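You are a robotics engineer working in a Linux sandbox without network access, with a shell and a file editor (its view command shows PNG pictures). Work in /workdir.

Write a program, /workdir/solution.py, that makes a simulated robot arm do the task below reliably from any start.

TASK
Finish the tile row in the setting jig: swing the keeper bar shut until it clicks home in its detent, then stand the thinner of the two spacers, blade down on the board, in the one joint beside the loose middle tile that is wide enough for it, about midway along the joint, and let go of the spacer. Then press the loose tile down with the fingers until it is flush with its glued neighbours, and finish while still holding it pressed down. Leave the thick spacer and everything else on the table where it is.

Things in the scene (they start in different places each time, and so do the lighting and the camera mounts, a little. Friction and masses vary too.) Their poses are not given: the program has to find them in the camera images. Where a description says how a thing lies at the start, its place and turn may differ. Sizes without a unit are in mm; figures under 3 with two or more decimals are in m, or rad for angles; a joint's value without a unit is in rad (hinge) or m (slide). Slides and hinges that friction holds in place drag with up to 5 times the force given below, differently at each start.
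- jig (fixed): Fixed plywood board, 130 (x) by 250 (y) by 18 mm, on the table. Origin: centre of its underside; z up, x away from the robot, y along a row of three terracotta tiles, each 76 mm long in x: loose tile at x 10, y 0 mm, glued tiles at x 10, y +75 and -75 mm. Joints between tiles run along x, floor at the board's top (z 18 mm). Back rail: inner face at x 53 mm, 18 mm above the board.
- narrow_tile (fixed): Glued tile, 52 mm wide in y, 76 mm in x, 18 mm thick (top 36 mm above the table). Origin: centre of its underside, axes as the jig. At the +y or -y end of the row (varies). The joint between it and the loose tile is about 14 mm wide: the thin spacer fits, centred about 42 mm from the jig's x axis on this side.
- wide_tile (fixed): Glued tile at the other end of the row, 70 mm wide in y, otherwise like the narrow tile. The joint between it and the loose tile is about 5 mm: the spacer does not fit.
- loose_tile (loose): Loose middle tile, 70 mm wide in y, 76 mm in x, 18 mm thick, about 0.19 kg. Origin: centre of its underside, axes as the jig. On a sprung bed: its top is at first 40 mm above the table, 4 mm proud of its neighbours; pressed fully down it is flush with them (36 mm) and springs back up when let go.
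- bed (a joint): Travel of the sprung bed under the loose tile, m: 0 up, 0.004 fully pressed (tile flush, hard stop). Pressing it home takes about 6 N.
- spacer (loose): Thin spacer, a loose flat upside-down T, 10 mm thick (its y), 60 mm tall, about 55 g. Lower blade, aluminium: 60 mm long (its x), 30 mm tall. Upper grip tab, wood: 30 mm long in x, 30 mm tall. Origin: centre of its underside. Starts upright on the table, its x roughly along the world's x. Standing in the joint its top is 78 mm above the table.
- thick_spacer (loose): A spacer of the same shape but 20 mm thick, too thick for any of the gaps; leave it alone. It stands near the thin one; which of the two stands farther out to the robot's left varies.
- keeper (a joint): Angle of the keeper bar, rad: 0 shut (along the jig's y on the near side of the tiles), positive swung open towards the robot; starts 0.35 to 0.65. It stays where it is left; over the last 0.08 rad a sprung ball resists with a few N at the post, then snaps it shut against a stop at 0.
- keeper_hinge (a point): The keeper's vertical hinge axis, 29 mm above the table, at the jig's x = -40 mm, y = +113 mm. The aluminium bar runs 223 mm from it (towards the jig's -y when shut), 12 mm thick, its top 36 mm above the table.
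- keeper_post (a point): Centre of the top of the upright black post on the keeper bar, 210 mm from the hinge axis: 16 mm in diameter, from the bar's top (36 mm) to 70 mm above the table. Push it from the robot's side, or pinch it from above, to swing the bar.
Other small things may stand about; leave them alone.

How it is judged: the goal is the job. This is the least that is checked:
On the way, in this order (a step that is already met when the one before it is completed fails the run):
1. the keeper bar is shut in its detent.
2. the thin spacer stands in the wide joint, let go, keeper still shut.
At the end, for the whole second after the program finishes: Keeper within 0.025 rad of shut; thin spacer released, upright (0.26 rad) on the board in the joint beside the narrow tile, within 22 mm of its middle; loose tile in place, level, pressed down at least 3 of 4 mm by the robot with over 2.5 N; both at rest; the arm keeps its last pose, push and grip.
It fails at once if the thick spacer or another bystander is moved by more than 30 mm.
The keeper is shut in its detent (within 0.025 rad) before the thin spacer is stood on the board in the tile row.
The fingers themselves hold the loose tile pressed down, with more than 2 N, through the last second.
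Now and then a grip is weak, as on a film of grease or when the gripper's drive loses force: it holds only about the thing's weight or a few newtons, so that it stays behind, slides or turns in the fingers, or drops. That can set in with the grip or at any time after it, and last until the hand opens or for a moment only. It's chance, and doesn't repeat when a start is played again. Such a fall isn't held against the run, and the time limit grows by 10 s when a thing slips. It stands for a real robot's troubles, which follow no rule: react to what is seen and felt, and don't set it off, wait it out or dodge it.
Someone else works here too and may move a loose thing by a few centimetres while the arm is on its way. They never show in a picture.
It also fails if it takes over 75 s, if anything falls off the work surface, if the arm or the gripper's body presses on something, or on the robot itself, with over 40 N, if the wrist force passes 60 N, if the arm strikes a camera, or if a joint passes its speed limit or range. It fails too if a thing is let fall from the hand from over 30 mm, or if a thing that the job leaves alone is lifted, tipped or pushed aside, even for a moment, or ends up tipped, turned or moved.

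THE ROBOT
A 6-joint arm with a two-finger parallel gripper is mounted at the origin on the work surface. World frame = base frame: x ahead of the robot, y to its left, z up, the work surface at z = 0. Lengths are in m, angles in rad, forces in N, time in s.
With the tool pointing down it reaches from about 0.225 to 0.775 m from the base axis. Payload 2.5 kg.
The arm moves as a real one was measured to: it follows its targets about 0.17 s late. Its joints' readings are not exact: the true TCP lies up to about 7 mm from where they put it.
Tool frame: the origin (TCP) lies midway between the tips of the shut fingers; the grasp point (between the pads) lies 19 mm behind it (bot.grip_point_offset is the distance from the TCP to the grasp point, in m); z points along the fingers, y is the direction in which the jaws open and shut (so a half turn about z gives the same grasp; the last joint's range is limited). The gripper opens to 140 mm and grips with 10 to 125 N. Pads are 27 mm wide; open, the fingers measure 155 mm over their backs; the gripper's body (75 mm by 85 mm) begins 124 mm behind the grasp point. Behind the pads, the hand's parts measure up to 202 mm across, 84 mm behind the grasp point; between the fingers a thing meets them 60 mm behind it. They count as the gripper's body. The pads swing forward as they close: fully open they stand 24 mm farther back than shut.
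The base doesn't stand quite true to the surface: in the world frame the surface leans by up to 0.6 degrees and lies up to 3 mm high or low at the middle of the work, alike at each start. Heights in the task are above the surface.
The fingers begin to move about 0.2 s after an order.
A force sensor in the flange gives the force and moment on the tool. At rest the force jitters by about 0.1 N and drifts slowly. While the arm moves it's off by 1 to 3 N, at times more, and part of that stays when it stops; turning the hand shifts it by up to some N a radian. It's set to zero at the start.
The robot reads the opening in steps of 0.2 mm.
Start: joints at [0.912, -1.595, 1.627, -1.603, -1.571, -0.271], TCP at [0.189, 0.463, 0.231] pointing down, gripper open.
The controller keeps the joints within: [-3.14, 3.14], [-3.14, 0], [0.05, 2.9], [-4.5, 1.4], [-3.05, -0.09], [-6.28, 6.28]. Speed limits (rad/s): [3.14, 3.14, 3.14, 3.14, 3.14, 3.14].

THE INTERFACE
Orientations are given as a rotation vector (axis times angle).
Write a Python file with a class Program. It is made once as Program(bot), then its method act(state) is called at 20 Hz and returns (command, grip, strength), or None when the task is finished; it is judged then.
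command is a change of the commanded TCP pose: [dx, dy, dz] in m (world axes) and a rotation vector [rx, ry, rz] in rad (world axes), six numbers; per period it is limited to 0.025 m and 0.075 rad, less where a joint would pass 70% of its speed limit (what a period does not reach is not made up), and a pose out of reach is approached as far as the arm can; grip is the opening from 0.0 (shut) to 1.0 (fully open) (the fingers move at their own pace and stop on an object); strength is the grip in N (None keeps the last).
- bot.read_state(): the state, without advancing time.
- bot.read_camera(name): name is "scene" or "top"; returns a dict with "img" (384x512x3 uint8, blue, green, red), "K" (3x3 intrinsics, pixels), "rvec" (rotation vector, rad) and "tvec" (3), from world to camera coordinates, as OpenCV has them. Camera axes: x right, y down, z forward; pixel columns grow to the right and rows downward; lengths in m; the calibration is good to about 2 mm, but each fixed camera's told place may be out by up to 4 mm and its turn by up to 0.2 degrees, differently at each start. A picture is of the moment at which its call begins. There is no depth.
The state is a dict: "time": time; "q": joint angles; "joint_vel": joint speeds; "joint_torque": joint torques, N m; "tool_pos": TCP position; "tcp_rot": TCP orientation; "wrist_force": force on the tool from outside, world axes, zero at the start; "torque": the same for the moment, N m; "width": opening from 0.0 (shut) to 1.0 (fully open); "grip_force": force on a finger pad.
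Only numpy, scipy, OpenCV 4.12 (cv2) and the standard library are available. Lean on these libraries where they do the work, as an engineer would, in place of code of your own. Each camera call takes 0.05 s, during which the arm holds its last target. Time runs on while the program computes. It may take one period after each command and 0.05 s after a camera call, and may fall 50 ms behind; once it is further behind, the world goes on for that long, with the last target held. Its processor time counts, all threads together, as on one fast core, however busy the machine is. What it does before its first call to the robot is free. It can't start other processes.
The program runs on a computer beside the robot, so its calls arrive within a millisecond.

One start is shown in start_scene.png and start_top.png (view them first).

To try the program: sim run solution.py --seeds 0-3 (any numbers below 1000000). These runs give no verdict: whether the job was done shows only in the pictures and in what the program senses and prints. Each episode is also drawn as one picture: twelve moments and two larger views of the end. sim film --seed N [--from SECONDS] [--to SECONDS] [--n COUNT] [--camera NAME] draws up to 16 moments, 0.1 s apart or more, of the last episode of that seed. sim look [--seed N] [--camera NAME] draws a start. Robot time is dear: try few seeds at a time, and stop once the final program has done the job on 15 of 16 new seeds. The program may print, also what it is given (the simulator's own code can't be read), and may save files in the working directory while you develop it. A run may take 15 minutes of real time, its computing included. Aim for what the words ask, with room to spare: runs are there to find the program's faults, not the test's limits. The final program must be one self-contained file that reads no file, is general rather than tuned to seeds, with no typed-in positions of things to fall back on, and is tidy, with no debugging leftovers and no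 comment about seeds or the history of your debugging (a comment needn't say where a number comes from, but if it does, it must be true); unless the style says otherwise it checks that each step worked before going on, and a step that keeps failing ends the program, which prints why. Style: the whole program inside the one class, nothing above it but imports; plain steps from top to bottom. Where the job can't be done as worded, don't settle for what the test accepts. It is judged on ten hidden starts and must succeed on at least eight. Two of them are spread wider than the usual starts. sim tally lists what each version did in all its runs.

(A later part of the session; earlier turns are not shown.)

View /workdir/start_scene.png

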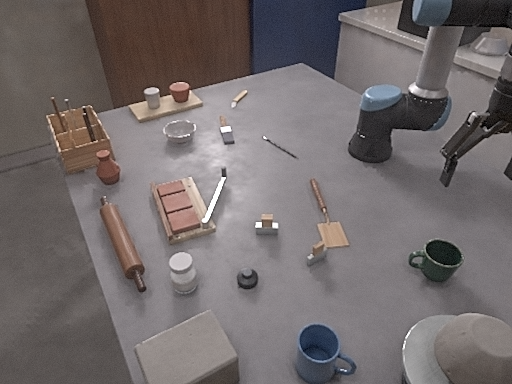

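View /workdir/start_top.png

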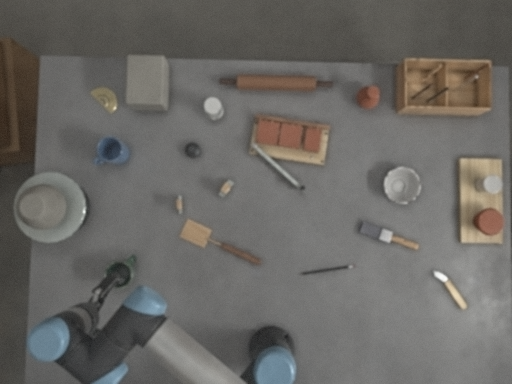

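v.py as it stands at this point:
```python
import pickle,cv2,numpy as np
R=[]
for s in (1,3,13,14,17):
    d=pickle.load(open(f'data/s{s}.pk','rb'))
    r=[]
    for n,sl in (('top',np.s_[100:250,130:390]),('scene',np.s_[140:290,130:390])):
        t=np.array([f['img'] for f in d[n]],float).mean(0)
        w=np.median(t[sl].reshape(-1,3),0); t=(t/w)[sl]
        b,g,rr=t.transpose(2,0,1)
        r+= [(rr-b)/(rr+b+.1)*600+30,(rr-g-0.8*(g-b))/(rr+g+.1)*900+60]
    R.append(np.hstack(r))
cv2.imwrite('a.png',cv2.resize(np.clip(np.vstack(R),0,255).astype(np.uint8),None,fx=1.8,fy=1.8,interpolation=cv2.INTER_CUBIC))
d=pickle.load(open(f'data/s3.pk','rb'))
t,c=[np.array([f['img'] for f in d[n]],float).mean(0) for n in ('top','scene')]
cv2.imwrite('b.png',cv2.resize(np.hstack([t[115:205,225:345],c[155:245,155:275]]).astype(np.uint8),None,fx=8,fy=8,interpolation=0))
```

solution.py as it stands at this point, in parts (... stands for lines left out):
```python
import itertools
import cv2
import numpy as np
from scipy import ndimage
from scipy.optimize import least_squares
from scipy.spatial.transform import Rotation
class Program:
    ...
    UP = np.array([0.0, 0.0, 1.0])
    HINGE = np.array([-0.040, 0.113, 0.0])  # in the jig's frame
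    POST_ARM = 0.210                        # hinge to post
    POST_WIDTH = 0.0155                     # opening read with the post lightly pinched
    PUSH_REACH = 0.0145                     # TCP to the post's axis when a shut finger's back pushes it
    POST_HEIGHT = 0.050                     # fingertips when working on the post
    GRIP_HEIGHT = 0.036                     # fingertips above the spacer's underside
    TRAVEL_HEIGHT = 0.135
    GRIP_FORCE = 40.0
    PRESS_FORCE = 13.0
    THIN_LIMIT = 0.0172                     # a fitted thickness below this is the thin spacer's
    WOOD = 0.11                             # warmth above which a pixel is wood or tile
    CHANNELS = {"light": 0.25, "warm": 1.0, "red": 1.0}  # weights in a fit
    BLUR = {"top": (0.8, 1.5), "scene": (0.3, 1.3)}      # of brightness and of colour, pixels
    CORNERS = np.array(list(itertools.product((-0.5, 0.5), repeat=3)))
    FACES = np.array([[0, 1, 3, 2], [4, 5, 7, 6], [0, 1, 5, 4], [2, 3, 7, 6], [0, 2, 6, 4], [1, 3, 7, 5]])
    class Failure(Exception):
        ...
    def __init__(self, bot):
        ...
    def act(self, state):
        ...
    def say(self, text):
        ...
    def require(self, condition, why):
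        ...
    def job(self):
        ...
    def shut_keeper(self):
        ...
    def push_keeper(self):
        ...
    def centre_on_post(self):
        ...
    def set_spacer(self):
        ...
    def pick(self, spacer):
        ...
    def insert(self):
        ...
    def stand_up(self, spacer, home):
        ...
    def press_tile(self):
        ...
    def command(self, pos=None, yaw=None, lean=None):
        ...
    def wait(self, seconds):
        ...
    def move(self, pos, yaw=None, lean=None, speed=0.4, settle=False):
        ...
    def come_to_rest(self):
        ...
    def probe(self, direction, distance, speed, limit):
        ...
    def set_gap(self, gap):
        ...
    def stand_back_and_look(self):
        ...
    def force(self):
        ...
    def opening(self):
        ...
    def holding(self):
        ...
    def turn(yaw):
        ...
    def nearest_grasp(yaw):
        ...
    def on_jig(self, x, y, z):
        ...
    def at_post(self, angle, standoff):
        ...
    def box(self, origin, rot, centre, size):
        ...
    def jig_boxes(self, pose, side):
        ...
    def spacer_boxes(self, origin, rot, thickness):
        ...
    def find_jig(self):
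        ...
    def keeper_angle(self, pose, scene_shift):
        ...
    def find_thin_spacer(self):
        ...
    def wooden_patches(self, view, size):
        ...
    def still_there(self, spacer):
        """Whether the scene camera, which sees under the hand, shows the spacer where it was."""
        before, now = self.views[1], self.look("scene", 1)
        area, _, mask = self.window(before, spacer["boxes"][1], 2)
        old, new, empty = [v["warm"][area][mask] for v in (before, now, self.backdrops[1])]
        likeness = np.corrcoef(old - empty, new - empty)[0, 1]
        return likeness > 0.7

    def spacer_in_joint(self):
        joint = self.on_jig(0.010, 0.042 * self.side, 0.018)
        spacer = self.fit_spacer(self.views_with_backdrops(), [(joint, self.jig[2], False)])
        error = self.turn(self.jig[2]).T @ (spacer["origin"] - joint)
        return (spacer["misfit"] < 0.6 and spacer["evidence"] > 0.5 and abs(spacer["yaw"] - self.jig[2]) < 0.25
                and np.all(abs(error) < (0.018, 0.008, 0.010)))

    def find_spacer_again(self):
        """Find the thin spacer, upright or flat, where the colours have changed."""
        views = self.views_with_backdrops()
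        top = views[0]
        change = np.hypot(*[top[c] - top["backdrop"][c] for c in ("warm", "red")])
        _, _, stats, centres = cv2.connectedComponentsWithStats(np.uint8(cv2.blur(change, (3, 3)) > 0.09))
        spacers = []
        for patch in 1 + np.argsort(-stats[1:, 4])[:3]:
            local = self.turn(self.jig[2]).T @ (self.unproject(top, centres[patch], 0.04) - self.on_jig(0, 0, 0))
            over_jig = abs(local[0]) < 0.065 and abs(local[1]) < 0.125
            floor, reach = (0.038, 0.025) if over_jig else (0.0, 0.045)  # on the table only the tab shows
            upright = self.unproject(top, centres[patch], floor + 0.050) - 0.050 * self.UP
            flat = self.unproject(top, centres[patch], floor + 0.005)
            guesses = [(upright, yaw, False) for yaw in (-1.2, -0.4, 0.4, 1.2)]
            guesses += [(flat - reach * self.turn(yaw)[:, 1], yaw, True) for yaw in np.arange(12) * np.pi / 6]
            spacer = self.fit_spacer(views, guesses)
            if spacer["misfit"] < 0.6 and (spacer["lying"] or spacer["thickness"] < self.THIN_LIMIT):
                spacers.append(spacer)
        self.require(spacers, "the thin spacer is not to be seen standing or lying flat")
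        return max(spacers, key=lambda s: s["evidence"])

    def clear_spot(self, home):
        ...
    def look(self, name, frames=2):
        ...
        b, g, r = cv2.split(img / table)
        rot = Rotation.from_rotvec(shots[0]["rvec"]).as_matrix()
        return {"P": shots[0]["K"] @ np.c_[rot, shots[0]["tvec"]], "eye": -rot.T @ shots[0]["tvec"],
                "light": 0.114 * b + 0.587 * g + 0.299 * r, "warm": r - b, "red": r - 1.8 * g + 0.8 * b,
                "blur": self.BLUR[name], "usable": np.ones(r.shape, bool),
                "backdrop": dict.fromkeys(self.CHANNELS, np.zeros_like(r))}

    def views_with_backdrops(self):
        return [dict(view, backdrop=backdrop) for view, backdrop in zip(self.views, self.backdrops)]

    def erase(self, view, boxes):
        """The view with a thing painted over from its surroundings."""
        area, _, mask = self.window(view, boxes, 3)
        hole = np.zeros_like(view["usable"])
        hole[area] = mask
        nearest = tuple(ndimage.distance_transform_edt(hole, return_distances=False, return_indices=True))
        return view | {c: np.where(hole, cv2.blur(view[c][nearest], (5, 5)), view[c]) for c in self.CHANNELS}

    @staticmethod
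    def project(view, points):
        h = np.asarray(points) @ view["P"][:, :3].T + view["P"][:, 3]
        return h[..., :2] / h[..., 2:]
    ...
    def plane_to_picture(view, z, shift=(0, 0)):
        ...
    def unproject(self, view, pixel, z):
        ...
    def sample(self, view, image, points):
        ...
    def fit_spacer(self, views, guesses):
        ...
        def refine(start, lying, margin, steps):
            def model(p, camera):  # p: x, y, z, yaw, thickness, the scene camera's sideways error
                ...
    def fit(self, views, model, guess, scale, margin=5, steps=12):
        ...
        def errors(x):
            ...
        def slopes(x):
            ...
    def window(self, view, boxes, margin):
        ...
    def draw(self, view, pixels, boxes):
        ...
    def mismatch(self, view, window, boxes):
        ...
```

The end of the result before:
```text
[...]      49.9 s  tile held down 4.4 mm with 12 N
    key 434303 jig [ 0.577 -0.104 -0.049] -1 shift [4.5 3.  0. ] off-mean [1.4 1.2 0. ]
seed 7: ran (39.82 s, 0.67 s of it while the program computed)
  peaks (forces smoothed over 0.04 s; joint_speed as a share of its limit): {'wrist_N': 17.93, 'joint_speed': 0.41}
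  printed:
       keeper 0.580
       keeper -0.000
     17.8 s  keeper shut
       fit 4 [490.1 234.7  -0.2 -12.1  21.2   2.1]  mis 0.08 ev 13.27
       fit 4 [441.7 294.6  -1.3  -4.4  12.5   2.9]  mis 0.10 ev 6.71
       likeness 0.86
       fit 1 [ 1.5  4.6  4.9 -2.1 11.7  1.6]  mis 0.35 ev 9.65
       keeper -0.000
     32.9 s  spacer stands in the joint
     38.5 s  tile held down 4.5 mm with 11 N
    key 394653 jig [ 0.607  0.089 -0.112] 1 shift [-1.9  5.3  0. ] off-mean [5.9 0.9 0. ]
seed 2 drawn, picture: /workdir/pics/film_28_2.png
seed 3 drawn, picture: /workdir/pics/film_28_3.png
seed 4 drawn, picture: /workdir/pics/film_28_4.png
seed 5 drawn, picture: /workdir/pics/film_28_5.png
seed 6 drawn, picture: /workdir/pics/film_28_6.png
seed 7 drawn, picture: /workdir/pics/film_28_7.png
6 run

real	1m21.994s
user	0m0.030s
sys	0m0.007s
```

```bash
cd /workdir; python3 - <<'E'
import pickle,numpy as np
np.set_printoptions(suppress=True,linewidth=170,precision=1,floatmode='fixed')
L,P=pickle.load(open('data/log_397959.pk','rb'))
for t,s,tg in L:
    if 23.6<s['time']<24.7: print(t,'%.2f'%s['time'],s['tool_pos']*1000,s['wrist_force'],'%.1f %.1f'%(s['width']*140,s['grip_force']))
E
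cat > rp.py <<'E'
import os;os.environ['OMP_NUM_THREADS']=os.environ['OPENBLAS_NUM_THREADS']='1'
import pickle,numpy as np,cv2,sys
import dev
class B:
    def __init__(s,L): s.L=L; s.q=[]
    def read_state(s): return s.L[0][1]
    def read_camera(s,n): m,c=s.q.pop(0); assert m==n; return c
def load(k):
    L,P=pickle.load(open(f'data/log_{k}.pk','rb'))
    looks=[P[i:i+4] for i in range(len(P)-1) if P[i][0]=='top'==P[i+1][0]]
    b=B(L);p=dev.Program(b)
    def see(i): b.q=list(looks[i]); p.views=[p.look('top'),p.look('scene')]
    b.q=list(looks[0]);p.find_jig();see(1);p.thin=p.find_thin_spacer()
    return p,see,looks
E
cat > v.py <<'E'
from rp import *
R=[]
for k,i in ((406992,-1),(420252,-1),(397959,-1),(406254,-1),(434303,-2),(394653,-1)):
    p,see,looks=load(k);see(i);r=[]
    for j,v in enumerate(p.views):
        u=p.project(v,p.on_jig(.01,.042*p.side,.05)+j*p.scene_shift).round().astype(int)
        c=lambda im:cv2.resize(im[u[1]-22:u[1]+22,u[0]-22:u[0]+22],None,fx=5,fy=5,interpolation=cv2.INTER_CUBIC)
        r.append(c(looks[i][2*j][1]['img']))
        for ch,g in (('light',200),('warm',400),('red',500)): r.append(c(np.dstack([np.clip(128+g*(v[ch]-p.backdrops[j][ch]),0,255).astype(np.uint8)]*3)))
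    R.append(np.hstack(r))
cv2.imwrite('a.png',np.vstack(R))
E
python3 v.py >/dev/null
```

View /workdir/a.png

```text
pick 23.62 [644.0 144.8  36.1] [ 0.3  3.3 -0.2] 35.2 0.0
pick 23.67 [644.0 144.8  36.0] [ 0.0  3.3 -0.2] 32.3 0.0
pick 23.72 [644.0 144.8  36.0] [0.3 3.4 0.2] 29.4 0.0
pick 23.77 [644.0 144.8  36.0] [0.3 3.4 0.3] 26.3 0.0
pick 23.82 [644.0 144.8  35.9] [0.1 3.3 0.0] 23.4 0.0
pick 23.87 [644.0 144.8  35.9] [0.2 3.2 0.1] 20.5 0.0
pick 23.92 [644.0 144.8  35.9] [0.1 3.3 0.2] 17.6 0.0
pick 23.97 [644.0 144.8  35.9] [0.3 3.7 0.3] 14.7 0.0
pick 24.02 [644.0 144.8  35.9] [0.2 3.2 0.3] 11.8 0.0
pick 24.07 [644.0 144.8  35.9] [0.4 3.4 0.0] 9.4 15.3
pick 24.12 [644.0 144.8  35.9] [ 0.1  3.1 -0.1] 8.4 39.5
pick 24.17 [644.0 144.8  35.9] [0.1 3.3 0.2] 8.4 39.5
pick 24.22 [644.0 144.8  35.9] [-0.0  3.2  0.3] 8.4 39.5
pick 24.27 [644.0 144.8  35.9] [0.2 3.0 0.3] 8.4 40.1
pick 24.32 [644.0 144.8  35.9] [0.1 3.2 0.0] 9.4 16.9
pick 24.37 [644.0 144.8  35.9] [0.2 3.6 0.2] 9.9 3.5
pick 24.42 [644.0 144.8  35.9] [-0.3  3.3 -0.2] 9.9 2.6
pick 24.47 [644.0 144.8  35.9] [0.4 3.2 0.1] 9.9 2.5
pick 24.52 [644.0 144.8  35.9] [ 0.2  3.6 -0.2] 9.9 2.5
pick 24.57 [644.0 144.8  35.9] [0.2 3.4 0.0] 9.9 2.5
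pick 24.62 [644.2 144.8  36.1] [ 0.0  3.3 -0.7] 8.2 41.0
pick 24.67 [644.1 144.8  36.0] [0.2 3.3 1.4] 8.2 41.2
```

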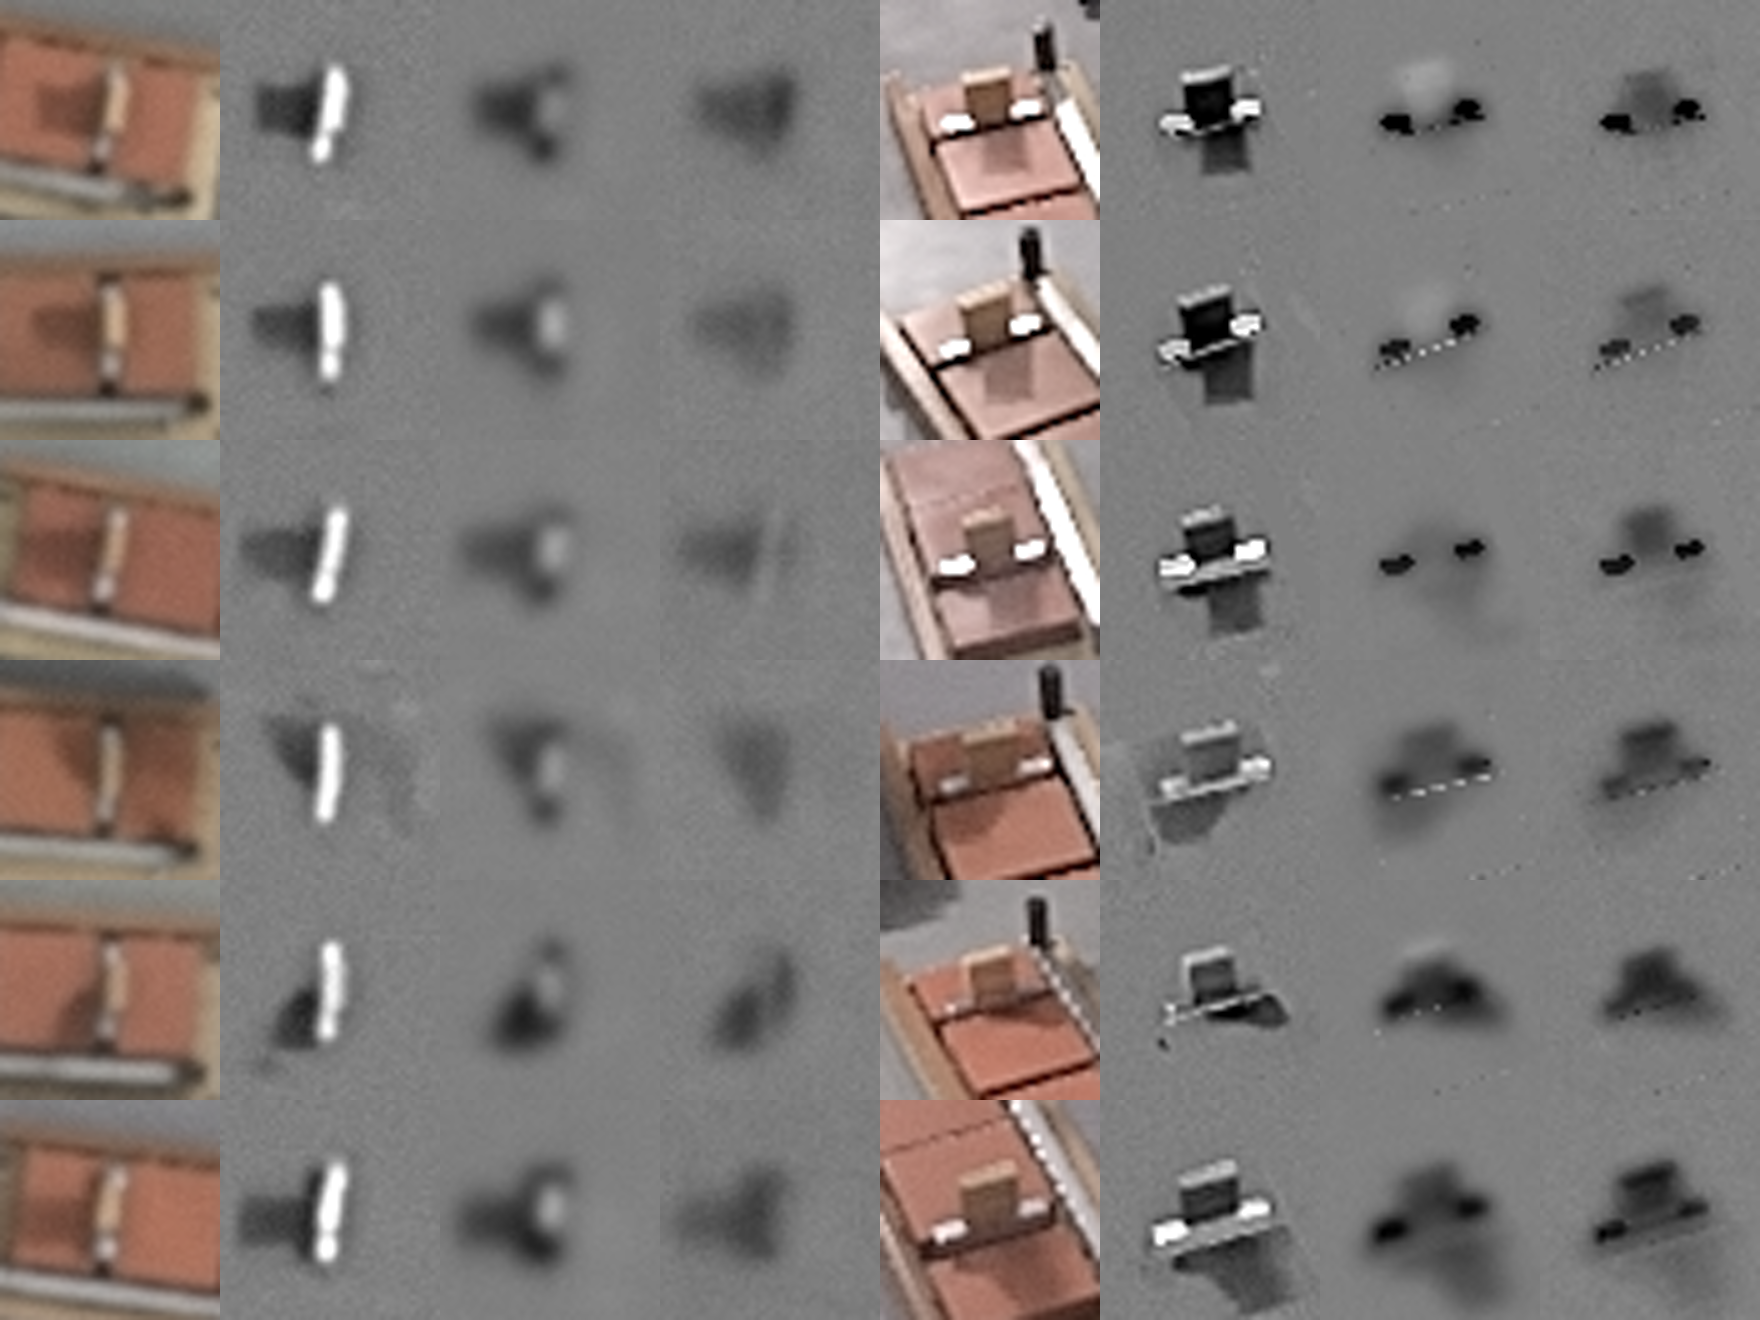

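```bash
cd /workdir; python3 - <<'E'
t=open('solution.py').read()
a=t.index("    def spacer_in_joint(self):");b=t.index("    def find_spacer_again")
t=t[:a]+'''    def spacer_in_joint(self):
        """Whether both cameras show the tab and the blade's shoulders midway along the joint, fully down."""
        joint, rot = self.on_jig(0.010, 0.042 * self.side, 0.018), self.turn(self.jig[2])

        def model(p, camera):
            origin = joint + rot @ p + camera * self.scene_shift
            return [("metal", self.box(origin, rot, (0, 0, 24), (60, 10, 12))),
                    ("wood", self.box(origin, rot, (0, 0, 45), (30, 10, 30)))]

        error, misfit, evidence = self.fit(self.views_with_backdrops(), model, np.zeros(3), [0.001] * 3, margin=4)
        return misfit < 0.55 and evidence > 1.0 and np.all(abs(error) < (0.016, 0.008, 0.008))

'''+t[b:]
a=t.index("    def views_with_backdrops(self):");b=t.index("    def erase")
t=t[:a]+'''    def views_with_backdrops(self):
        """The views, each with the scene without the spacer, its colours dimmed where shadows now fall."""
        views = []
        for view, empty in zip(self.views, self.backdrops):
            now, then = [cv2.GaussianBlur(v["light"], (0, 0), 1.3) for v in (view, empty)]
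            shade = np.minimum(now / (then + 1e-3), 1)
            views.append(dict(view, backdrop=dict(empty, warm=shade * empty["warm"], red=shade * empty["red"])))
        return views

'''+t[b:]
open('solution.py','w').write(t)
E
cat > mk.sh <<'E'
(sed 's/^        return likeness >/        print("   likeness %.2f"%likeness)\n&/; s/^        return misfit < 0/        print("   joint",(error*1e3).round(1),"mis %.2f ev %.2f"%(misfit,evidence))\n&/' solution.py; cat devtail.txt $1) > dev.py
E
sh mk.sh; cat > v.py <<'E'
from rp import *
for k in (406992,420252,397959,406254,434303,394653):
    p,see,looks=load(k)
    for i in range(2,len(looks)): see(i);print(k,i,end='');p.spacer_in_joint()
E
python3 v.py | grep joint
cat > drop.txt <<'E'
    dropped=0
    def tamper(s,c):
        # test of the recovery only: open the hand once during the carry
        if c is None: return c
        if not s.dropped and 'insert' in s.names:
            d=np.linalg.norm((s.state['tool_pos']-s.on_jig(.01,.042*s.side,0)-s.offset)[:2])
            if not hasattr(s,'d0'): s.d0=d
            if d<s.d0*FRAC: s.dropped=1; print('   TEST DROP',s.state['time'],s.state['tool_pos'].round(3))
        if 0<s.dropped<8: s.dropped+=1; return c[0],0.09,c[2]
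        return c
E
(cat drop.txt; echo FRAC=0.93) > t.txt; sh mk.sh t.txt; cp dev.py droptest.py; sim run droptest.py --seeds 8-10
```

```text
406992 2   joint [-0.2  0.9 -1.1] mis 26.64 ev -1.24
406992 3   joint [-0.5  0.9  0.6] mis 0.35 ev 10.26
420252 2   joint [1.6 1.8 1.1] mis 0.36 ev 7.45
397959 2   joint [-2.3  1.8  2.1] mis 4.15 ev -0.16
397959 3   joint [-0.   0.8  0.9] mis 0.38 ev 6.57
406254 2   joint [-0.6  1.7  1.3] mis 0.32 ev 4.91
434303 2   joint [1.3 2.  0.8] mis 0.32 ev 4.52
434303 3   joint [ 6.7  0.  -0.4] mis 0.31 ev 4.10
394653 2   joint [1.9 1.3 1.7] mis 0.17 ev 10.54
seed 8: stopped at 75.00 s: out of time (75.0 s, 3.48 s of it while the program computed)
  peaks (forces smoothed over 0.04 s; joint_speed as a share of its limit): {'wrist_N': 23.04, 'joint_speed': 0.52}; upsets: ['spacer was moved 16 mm at 20.3 s']
  printed:
       keeper 0.505
       keeper 0.005
     17.9 s  keeper shut
       fit 4 [561.6 227.4  -0.7 -23.3  21.6   1.5]  mis 0.10 ev 14.32
       fit 4 [424.7 398.8  -3.3  12.6  11.6   2.1]  mis 0.11 ev 7.19
       likeness 0.36
     21.8 s  the spacer has been moved
       joint [7.7 3.1 1.4] mis 18.60 ev -0.85
       fit 16 [433.4 411.9  -3.2  13.   10.7   2.5]  mis 0.09 ev 5.93
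       likeness 1.00
       TEST DROP 33.9167 [0.457 0.372 0.135]
     35.5 s  the spacer slipped out of the fingers
       joint [7.7 2.7 1.1] mis 17.45 ev -0.84
       fit 16 [516.  295.2  27.1 213.8  12.    1.4] lying mis 0.12 ev 9.93
     36.7 s  the spacer lies flat: standing it up
       joint [7.7 2.8 1.1] mis 18.37 ev -0.84
       fit 16 [363.8 406.8   2.1 244.5  12.    0.8] lying mis 0.09 ev 18.39
       fit 16 [571.2 223.8   0.  -26.4  20.5   1.6]  mis 0.36 ev 4.60
       fit 16 [546.1 232.6   6.2  68.2  17.1  -2.7]  mis 0.19 ev 2.21
     58.0 s  the spacer lies flat: standing it up
seed 9: stopped at 75.00 s: out of time (75.0 s, 2.68 s of it while the program computed)
  peaks (forces smoothed over 0.04 s; joint_speed as a share of its limit): {'wrist_N': 22.72, 'joint_speed': 0.48}; upsets: ['spacer was moved 22 mm at 20.4 s']
  printed:
       keeper 0.575
       keeper -0.010
     18.0 s  keeper shut
       fit 4 [523.4 432.    2.3  28.8  20.1   2.1]  mis 0.09 ev 12.33
       fit 4 [478.8 259.2   0.8 -25.1  11.6   1.2]  mis 0.14 ev 7.54
       likeness 0.65
     21.9 s  the spacer has been moved
       joint [ 5.9 -1.5 -3.6] mis 11.95 ev -0.59
       fit 16 [460.1 248.7   0.9 -24.2  10.1   1. ]  mis 0.08 ev 7.81
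       likeness 0.99
       TEST DROP 33.8 [0.467 0.206 0.135]
     35.1 s  the spacer slipped out of the fingers
       joint [ 6.   1.1 -1.8] mis 3.73 ev -0.67
       fit 16 [518.2  99.4   4.3 188.9  12.   -0. ] lying mis 0.18 ev 11.85
       fit 16 [ 507.5 -359.1    3.8   31.4   14.3    1.2]  mis 0.12 ev 1.18
     36.4 s  the spacer lies flat: standing it up
       joint [ 6.1  1.9 -1.4] mis 3.66 ev -0.50
       fit 16 [480.5 311.3   4.1  29.9  11.3   1.7]  mis 0.23 ev 4.50
       likeness 0.99
       joint [-0.6 -1.1 -1.4] mis 0.51 ev 2.25
       keeper -0.010
     73.6 s  spacer stands in the joint
seed 10: ran (74.07 s, 1.62 s of it while the program computed)
  peaks (forces smoothed over 0.04 s; joint_speed as a share of its limit): {'wrist_N': 17.45, 'joint_speed': 0.41}
  printed:
       keeper 0.490
       keeper 0.005
     18.1 s  keeper shut
       fit 4 [559.8 198.5  -1.3  -1.1  21.1   0.2]  mis 0.08 ev 10.67
       fit 4 [502.1 452.7  -1.6 -26.6  12.1   0.1]  mis 0.09 ev 11.23
       likeness 0.96
       TEST DROP 27.3917 [0.521 0.404 0.135]
     29.2 s  the spacer slipped out of the fingers
       joint [1.3 2.9 1.8] mis 4.92 ev -0.19
       fit 16 [529.6 316.1   3.6 148.9  12.   -0.1] lying mis 0.09 ev 12.68
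     30.7 s  the spacer lies flat: standing it up
       joint [2.4 3.  1.8] mis 4.64 ev -0.19
       fit 16 [403.7 404.5  -2.6  43.3  12.    0.6]  mis 0.10 ev 5.64
       likeness 1.00
       joint [1.  0.6 0.5] mis 0.34 ev 7.66
       keeper 0.005
     67.4 s  spacer stands in the joint
     72.8 s  tile held down 4.7 mm with 11 N
    key 432919 jig [ 0.669 -0.18  -0.143] 1 shift [0.9 3.3 0. ] off-mean [ 3.3 -1.4  0. ]
seed 8 drawn, picture: /workdir/pics/film_31_8.png
seed 9 drawn, picture: /workdir/pics/film_31_9.png
seed 10 drawn, picture: /workdir/pics/film_31_10.png
3 run
```

```bash
cd /workdir; sim film --seed 8 --from 33 --to 57 --n 16 | tee o.txt; cp $(grep -o '/workdir.*png' o.txt) a.png;  sim film --seed 10 --from 30 --to 52 --n 16 | tee o.txt; cp $(grep -o '/workdir.*png' o.txt) b.png
python3 - <<'E'
import pickle,numpy as np
np.set_printoptions(suppress=True,linewidth=170,precision=1,floatmode='fixed')
L,P=pickle.load(open('data/log_432919.pk','rb'))
for t,s,tg in L[::10]:
    print(t[:9],'%.1f'%s['time'],s['tool_pos']*1000,s['wrist_force'],'%.1f'%(s['width']*140),s['q'][3:])
E
```

View /workdir/a.png

View /workdir/b.png

```text
picture: /workdir/pics/part_0_8.png
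picture: /workdir/pics/part_1_10.png
push_keep 0.0 [189.1 462.9 231.2] [0.0 0.0 0.0] 140.0 [-1.6 -1.6 -0.3]
push_keep 0.9 [200.0 439.0 227.3] [-0.6  1.0 -0.4] 67.7 [-1.6 -1.6 -0.3]
push_keep 1.4 [247.9 335.0 210.3] [-1.1 -0.1  0.7] 0.0 [-1.6 -1.6 -0.5]
push_keep 1.9 [321.7 174.1 183.4] [-0.4  0.3 -0.3] 0.0 [-1.7 -1.6 -1.0]
push_keep 2.4 [400.2   0.2 154.7] [0.1 1.1 0.4] 0.0 [-1.8 -1.6 -1.4]
push_keep 2.9 [ 462.1 -139.3  131.7] [ 0.1 -0.0 -0.1] 0.0 [-1.9 -1.6 -1.5]
push_keep 3.4 [ 491.0 -204.7  120.6] [ 0.0  0.2 -0.1] 0.0 [-1.9 -1.6 -1.6]
push_keep 3.9 [ 492.9 -208.6   93.6] [0.6 0.5 0.6] 0.0 [-2.0 -1.6 -1.6]
push_keep 4.4 [ 492.7 -208.5   52.0] [ 0.2 -0.2 -0.3] 0.0 [-2.1 -1.6 -1.6]
push_keep 4.9 [ 493.0 -208.8   50.0] [-0.4  0.6 -0.1] 0.0 [-2.1 -1.6 -1.6]
push_keep 5.4 [ 509.3 -223.9   50.0] [ 0.0  0.7 -0.4] 0.0 [-2.1 -1.6 -1.7]
push_keep 5.9 [ 529.7 -239.0   50.1] [-1.6  0.9  1.5] -0.0 [-2.0 -1.6 -1.8]
push_keep 6.4 [ 551.7 -251.7   50.1] [-2.1 -0.7  1.5] -0.0 [-2.0 -1.6 -1.9]
push_keep 6.9 [ 575.2 -261.6   50.1] [-1.5 -1.2  1.4] -0.0 [-2.0 -1.6 -2.0]
push_keep 7.4 [ 584.9 -264.1   50.0] [-2.1 -1.6  0.1] -0.0 [-2.0 -1.6 -2.1]
push_keep 7.9 [ 590.6 -265.1   50.0] [-4.3 -2.2  1.3] -0.0 [-2.0 -1.6 -2.1]
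push_keep 8.4 [ 596.7 -265.9   50.0] [-2.4 -1.6  0.7] -0.0 [-2.0 -1.6 -2.1]
push_keep 8.9 [ 602.8 -266.6   50.0] [-1.5 -1.4 -0.1] -0.0 [-2.0 -1.6 -2.0]
centre_on 9.4 [ 602.6 -266.6   50.0] [-0.2 -0.6 -0.2] -0.0 [-2.0 -1.6 -2.0]
centre_on 9.9 [ 597.2 -265.8   85.3] [-0.4 -0.5  0.7] -0.0 [-1.9 -1.6 -2.1]
centre_on 10.4 [ 599.9 -266.1   90.0] [ 0.0 -0.9 -0.4] 52.0 [-1.9 -1.6 -1.8]
centre_on 10.9 [ 608.1 -267.3   90.0] [ 0.1  1.0 -0.3] 52.0 [-1.9 -1.6 -1.3]
centre_on 11.4 [ 616.3 -268.4   90.0] [0.7 1.3 0.2] 52.0 [-1.9 -1.6 -0.7]
centre_on 11.9 [ 619.4 -268.9   89.0] [1.2 1.3 0.3] 52.0 [-1.9 -1.6 -0.5]
centre_on 12.4 [ 619.4 -268.9   59.7] [1.3 1.1 0.4] 52.0 [-1.9 -1.6 -0.5]
centre_on 12.9 [ 619.4 -268.9   50.0] [1.5 1.4 0.3] 52.0 [-2.0 -1.6 -0.5]
centre_on 13.4 [ 619.4 -268.9   50.0] [1.7 1.3 0.4] 47.0 [-2.0 -1.6 -0.5]
centre_on 13.9 [ 619.4 -268.9   50.0] [1.7 1.1 0.5] 37.1 [-2.0 -1.6 -0.5]
centre_on 14.4 [ 619.4 -268.9   50.0] [1.7 1.4 0.5] 27.0 [-2.0 -1.6 -0.5]
centre_on 14.9 [ 619.4 -269.1   50.1] [ 1.2 -0.4 -0.4] 17.1 [-2.0 -1.6 -0.5]
centre_on 15.4 [ 619.3 -269.7   50.1] [ 1.0 -0.2  0.3] 15.4 [-2.0 -1.6 -0.5]
centre_on 15.9 [ 619.3 -269.8   50.1] [0.8 1.1 0.4] 15.4 [-2.0 -1.6 -0.5]
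centre_on 16.4 [ 619.3 -269.8   50.1] [1.1 1.2 0.8] 15.4 [-2.0 -1.6 -0.5]
stand_bac 16.9 [ 619.3 -269.7   76.3] [ 1.8  1.6 -1.1] 40.0 [-1.9 -1.6 -0.5]
stand_bac 17.4 [ 610.3 -285.7  134.5] [2.5 2.4 0.3] 40.0 [-1.8 -1.6 -0.5]
stand_bac 17.9 [ 574.6 -347.0  135.0] [ 1.2  1.1 -0.0] 40.0 [-1.8 -1.6 -0.6]
pick 18.9 [ 573.5 -342.5  134.9] [1.5 0.3 0.1] 38.0 [-1.8 -1.6 -0.6]
pick 19.4 [ 567.6 -269.1  135.1] [2.0 1.0 0.3] 38.0 [-1.8 -1.6 -0.5]
pick 19.9 [ 555.5 -119.8  135.1] [ 1.7 -0.2 -0.1] 38.0 [-1.8 -1.6 -0.2]
pick 20.4 [539.7  69.9 135.1] [ 1.2 -0.1 -0.4] 38.0 [-1.8 -1.6  0.2]
pick 20.9 [523.7 255.3 135.2] [2.3 1.1 0.4] 38.0 [-1.8 -1.6  0.6]
pick 21.4 [511.3 393.3 135.1] [ 2.2  2.3 -0.7] 38.0 [-1.8 -1.6  0.9]
pick 21.9 [506.0 450.8 134.7] [2.1 1.2 0.3] 38.0 [-1.8 -1.6  1.0]
pick 22.4 [505.7 452.9  96.4] [ 2.2  1.2 -0.3] 38.0 [-1.8 -1.6  1.0]
pick 23.0 [505.8 453.0  93.2] [2.3 1.3 0.8] 38.0 [-1.8 -1.6  1.0]
pick 23.5 [505.7 452.9  72.1] [ 1.9  1.0 -0.0] 38.0 [-1.9 -1.6  1.0]
pick 24.0 [505.8 453.0  61.3] [2.0 1.2 0.4] 38.0 [-1.9 -1.6  1.0]
pick 24.5 [505.8 453.0  50.3] [2.3 1.0 0.6] 38.0 [-1.9 -1.6  1.0]
pick 25.0 [505.8 453.0  39.3] [2.1 1.2 0.2] 38.0 [-2.0 -1.6  1.0]
pick 25.5 [505.8 452.9  35.9] [2.1 1.4 0.3] 20.5 [-2.0 -1.6  1.0]
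pick 26.0 [505.9 453.0  36.0] [2.0 1.3 0.8] 8.2 [-2.0 -1.6  1.0]
pick 26.5 [505.8 453.0  75.6] [ 2.0  1.0 -1.4] 8.2 [-1.9 -1.6  1.0]
insert 27.0 [506.4 451.3 133.8] [ 1.6  1.9 -0.4] 8.2 [-1.8 -1.6  1.0]
insert 27.5 [528.0 382.1 135.0] [2.0 2.2 0.3] 8.2 [-1.8 -1.6  0.8]
insert 28.0 [577.4 224.6 135.1] [ 2.0  2.0 -0.1] 2.7 [-1.8 -1.6  0.5]
insert 28.5 [634.3  40.2 135.1] [ 2.3  1.5 -0.2] 0.0 [-1.8 -1.6  0.1]
insert 29.0 [676.3 -98.2 135.0] [2.3 0.9 0.1] 0.0 [-1.7 -1.6 -0.2]
stand_bac 29.5 [ 686.3 -142.9  134.9] [3.0 2.8 0.2] 0.0 [-1.7 -1.6 -0.3]
stand_bac 30.0 [ 619.4 -267.3  135.1] [1.1 0.7 0.8] 0.0 [-1.8 -1.6 -0.5]
stand_bac 30.5 [ 574.6 -347.0  135.0] [1.6 1.4 0.1] 0.0 [-1.8 -1.6 -0.6]
stand_up 31.7 [ 573.3 -341.0  134.9] [ 1.9  0.5 -0.1] 22.4 [-1.8 -1.6 -0.6]
stand_up 32.2 [ 564.6 -249.2  135.2] [ 1.7  1.0 -0.7] 52.0 [-1.9 -1.5 -0.7]
stand_up 32.7 [547.6 -75.6 135.3] [0.8 1.3 0.1] 52.0 [-2.1 -1.4 -0.8]
stand_up 33.2 [528.5 113.4 135.0] [-0.6  1.5 -0.4] 52.0 [-2.2 -1.3 -0.9]
stand_up 33.7 [514.2 245.9 135.0] [-0.2  1.4  0.3] 52.0 [-2.3 -1.2 -1.0]
stand_up 34.2 [510.9 278.4 126.1] [-0.1  1.2  1.3] 52.0 [-2.4 -1.1 -1.0]
stand_up 34.7 [510.8 278.7  47.3] [ 0.7  0.5 -0.6] 52.0 [-2.6 -1.1 -1.0]
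stand_up 35.2 [510.6 278.7  25.7] [0.1 0.4 0.1] 52.0 [-2.7 -1.1 -1.0]
stand_up 35.7 [510.6 278.7  20.9] [0.4 0.5 0.3] 52.0 [-2.7 -1.1 -1.0]
stand_up 36.2 [510.6 278.7  12.9] [0.1 0.6 0.5] 52.0 [-2.7 -1.1 -1.0]
stand_up 36.7 [510.9 278.7   5.4] [-7.2 -4.2 15.7] 52.0 [-2.8 -1.1 -1.0]
stand_up 37.2 [510.6 278.7   8.3] [0.1 0.9 0.1] 40.7 [-2.7 -1.1 -1.0]
stand_up 37.7 [510.9 278.8   8.7] [-0.2  0.3  3.6] 25.7 [-2.7 -1.1 -1.0]
stand_up 38.2 [510.8 278.6  47.8] [ 0.8  0.5 -1.1] 25.7 [-2.6 -1.1 -1.0]
stand_up 38.7 [510.8 278.7 132.2] [ 0.5  0.5 -0.7] 25.7 [-2.4 -1.1 -1.0]
stand_up 39.2 [503.1 287.2 134.5] [ 0.3  0.5 -1.0] 25.7 [-2.3 -1.3 -0.8]
stand_up 39.7 [483.9 310.8 134.6] [ 0.5  0.3 -1.4] 25.7 [-2.0 -1.5 -0.2]
stand_up 40.2 [457.2 342.3 134.4] [0.1 1.6 0.4] 25.7 [-1.5 -1.5  0.3]
stand_up 40.7 [429.9 373.1 134.1] [1.6 1.9 0.4] 25.7 [-1.2 -1.2  0.5]
stand_up 41.2 [411.7 395.4 134.7] [1.7 0.9 0.0] 25.7 [-1.2 -0.9  0.6]
stand_up 41.7 [406.0 402.8 131.5] [2.4 1.5 1.4] 25.7 [-1.2 -0.8  0.6]
stand_up 42.2 [405.7 402.9  66.7] [ 1.9  1.6 -0.7] 25.7 [-1.3 -0.8  0.6]
stand_up 42.7 [405.8 402.9  61.5] [1.9 1.0 0.7] 25.7 [-1.3 -0.8  0.6]
stand_up 43.2 [405.8 402.9  54.1] [ 2.0  1.6 -0.0] 25.7 [-1.3 -0.8  0.6]
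stand_up 43.7 [405.8 402.9  46.1] [2.3 1.7 0.4] 25.7 [-1.4 -0.8  0.6]
stand_up 44.2 [405.8 403.1  43.9] [1.8 1.1 4.5] 25.7 [-1.4 -0.8  0.6]
stand_up 44.7 [405.8 403.0  43.8] [1.8 1.7 1.1] 34.5 [-1.4 -0.8  0.6]
stand_bac 45.2 [405.8 403.0  43.8] [2.1 1.7 0.8] 52.0 [-1.4 -0.8  0.6]
stand_bac 45.7 [406.3 403.0 115.5] [1.7 1.1 1.8] 52.0 [-1.2 -0.8  0.6]
stand_bac 46.2 [411.3 378.0 134.9] [1.4 1.3 0.5] 52.0 [-1.2 -0.9  0.5]
stand_bac 46.7 [436.1 268.9 134.7] [2.6 1.1 1.2] 52.0 [-1.1 -1.1  0.5]
stand_bac 47.2 [475.0  97.2 134.5] [0.6 2.1 0.7] 52.0 [-1.2 -1.4  0.3]
stand_bac 47.7 [517.9 -92.6 134.5] [0.7 1.3 0.3] 52.0 [-1.4 -1.6 -0.1]
stand_bac 48.2 [ 553.1 -251.3  134.8] [1.7 0.9 0.1] 52.0 [-1.6 -1.6 -0.4]
stand_bac 48.7 [ 571.7 -337.8  134.9] [ 1.6  1.3 -0.5] 52.0 [-1.7 -1.6 -0.6]
pick 49.2 [ 574.0 -347.9  135.0] [ 1.3  1.5 -0.1] 52.0 [-1.8 -1.6 -0.6]
pick 50.5 [ 568.5 -322.9  135.0] [1.3 0.9 0.5] 38.0 [-1.8 -1.6 -0.6]
pick 51.0 [ 544.8 -213.0  135.2] [ 0.9 -0.2 -0.2] 38.0 [-1.8 -1.6 -0.6]
pick 51.5 [507.3 -40.4 135.2] [ 1.7  0.3 -0.2] 38.0 [-1.9 -1.6 -0.6]
pick 52.0 [465.3 149.6 135.0] [ 0.2  0.1 -0.5] 38.0 [-1.9 -1.6 -0.4]
pick 52.5 [429.5 308.2 135.1] [ 0.7  0.7 -0.6] 38.0 [-1.8 -1.6 -0.3]
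pick 53.0 [409.7 394.5 135.0] [0.6 0.4 0.0] 38.0 [-1.8 -1.6 -0.2]
pick 53.5 [407.4 404.6 103.4] [ 0.0  1.1 -0.4] 38.0 [-1.9 -1.6 -0.2]
pick 54.0 [407.4 404.7  95.0] [0.1 0.8 0.4] 38.0 [-1.9 -1.6 -0.2]
pick 54.5 [407.4 404.7  77.6] [0.0 0.2 0.0] 38.0 [-2.0 -1.6 -0.2]
pick 55.0 [407.4 404.7  64.6] [0.7 0.4 0.5] 38.0 [-2.0 -1.6 -0.2]
pick 55.5 [407.4 404.7  53.6] [0.2 0.3 0.4] 38.0 [-2.0 -1.6 -0.2]
pick 56.0 [407.4 404.7  42.6] [0.1 0.4 0.2] 38.0 [-2.1 -1.6 -0.2]
pick 56.5 [407.4 404.7  36.0] [0.4 0.7 0.4] 29.4 [-2.1 -1.6 -0.2]
pick 57.0 [407.4 404.7  35.8] [ 0.2  0.9 -0.6] 8.2 [-2.1 -1.6 -0.2]
pick 57.5 [407.3 404.6  51.8] [ 1.4  0.7 -1.0] 8.2 [-2.0 -1.6 -0.2]
insert 58.0 [407.7 404.9 128.2] [0.1 0.7 0.0] 8.2 [-1.9 -1.6 -0.2]
insert 58.5 [426.0 369.0 134.9] [-0.6  1.3 -0.8] 8.2 [-1.8 -1.6 -0.2]
insert 59.0 [491.4 244.3 135.0] [-0.2  1.9 -1.1] 8.2 [-1.8 -1.6 -0.3]
insert 59.5 [579.0  75.3 135.1] [ 1.2  1.7 -0.4] 8.2 [-1.8 -1.6 -0.3]
insert 60.0 [654.2 -71.4 135.1] [ 1.6  1.7 -0.6] 8.2 [-1.8 -1.6 -0.3]
insert 60.5 [ 687.4 -136.9  134.6] [1.1 1.3 0.3] 8.2 [-1.7 -1.6 -0.2]
insert 61.0 [ 688.5 -139.3  106.6] [ 1.3  1.2 -0.4] 8.2 [-1.8 -1.6 -0.2]
insert 61.5 [ 688.6 -139.4  104.3] [ 1.5  1.0 -0.5] 8.2 [-1.8 -1.6 -0.2]
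insert 62.0 [ 688.6 -139.4   96.4] [1.5 1.5 0.1] 8.2 [-1.8 -1.6 -0.2]
insert 62.5 [ 688.6 -139.4   88.4] [ 1.4  1.4 -0.3] 8.2 [-1.8 -1.6 -0.2]
insert 63.0 [ 688.6 -139.4   80.4] [ 1.6  1.1 -0.4] 8.2 [-1.8 -1.6 -0.2]
insert 63.5 [ 688.6 -139.4   72.4] [ 1.9  1.4 -0.7] 8.2 [-1.9 -1.6 -0.2]
insert 64.0 [ 688.6 -139.4   64.4] [ 1.6  0.7 -0.1] 8.2 [-1.9 -1.6 -0.2]
insert 64.5 [ 689.0 -139.5   57.4] [-2.6  2.7 16.2] 8.2 [-1.9 -1.6 -0.2]
insert 65.0 [ 688.7 -139.4   57.5] [1.6 1.7 0.3] 16.2 [-1.9 -1.6 -0.2]
stand_bac 65.5 [ 688.6 -139.3   57.7] [ 1.6  1.5 -0.3] 29.9 [-1.9 -1.6 -0.2]
stand_bac 66.0 [ 689.1 -139.6  125.1] [1.0 1.2 1.1] 29.9 [-1.7 -1.6 -0.2]
stand_bac 66.5 [ 646.1 -218.3  135.0] [2.4 1.6 0.5] 29.9 [-1.7 -1.6 -0.4]
stand_bac 67.0 [ 577.4 -342.1  135.0] [ 0.9  0.9 -0.1] 29.9 [-1.8 -1.6 -0.6]
press_til 67.7 [ 574.9 -346.6  134.8] [1.0 0.9 0.3] 29.9 [-1.8 -1.6 -0.6]
press_til 68.2 [ 642.1 -245.6  119.5] [ 1.6  1.8 -0.3] 0.0 [-1.8 -1.6 -0.4]
press_til 68.7 [ 682.2 -183.5  100.4] [1.4 1.4 0.9] 0.0 [-1.8 -1.6 -0.3]
press_til 69.2 [ 682.3 -182.9   55.0] [1.3 1.0 0.0] 0.0 [-1.9 -1.6 -0.3]
press_til 69.7 [ 682.4 -182.9   53.2] [1.7 1.1 0.4] 0.0 [-1.9 -1.6 -0.3]
press_til 70.2 [ 682.4 -182.9   49.2] [2.0 0.9 0.2] 0.0 [-1.9 -1.6 -0.3]
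press_til 70.7 [ 682.4 -182.9   45.2] [1.2 1.4 0.1] 0.0 [-1.9 -1.6 -0.3]
press_til 71.2 [ 682.4 -183.0   42.8] [0.4 1.8 3.9] -0.0 [-1.9 -1.6 -0.3]
press_til 71.7 [ 682.5 -183.0   40.9] [-0.4  1.7  6.1] -0.0 [-1.9 -1.6 -0.3]
press_til 72.2 [ 682.4 -183.0   40.6] [-2.3  2.6 12.1] 0.0 [-1.9 -1.6 -0.3]
press_til 72.7 [ 682.3 -183.0   40.6] [-0.4  1.7 11.7] 0.0 [-1.9 -1.6 -0.3]
```

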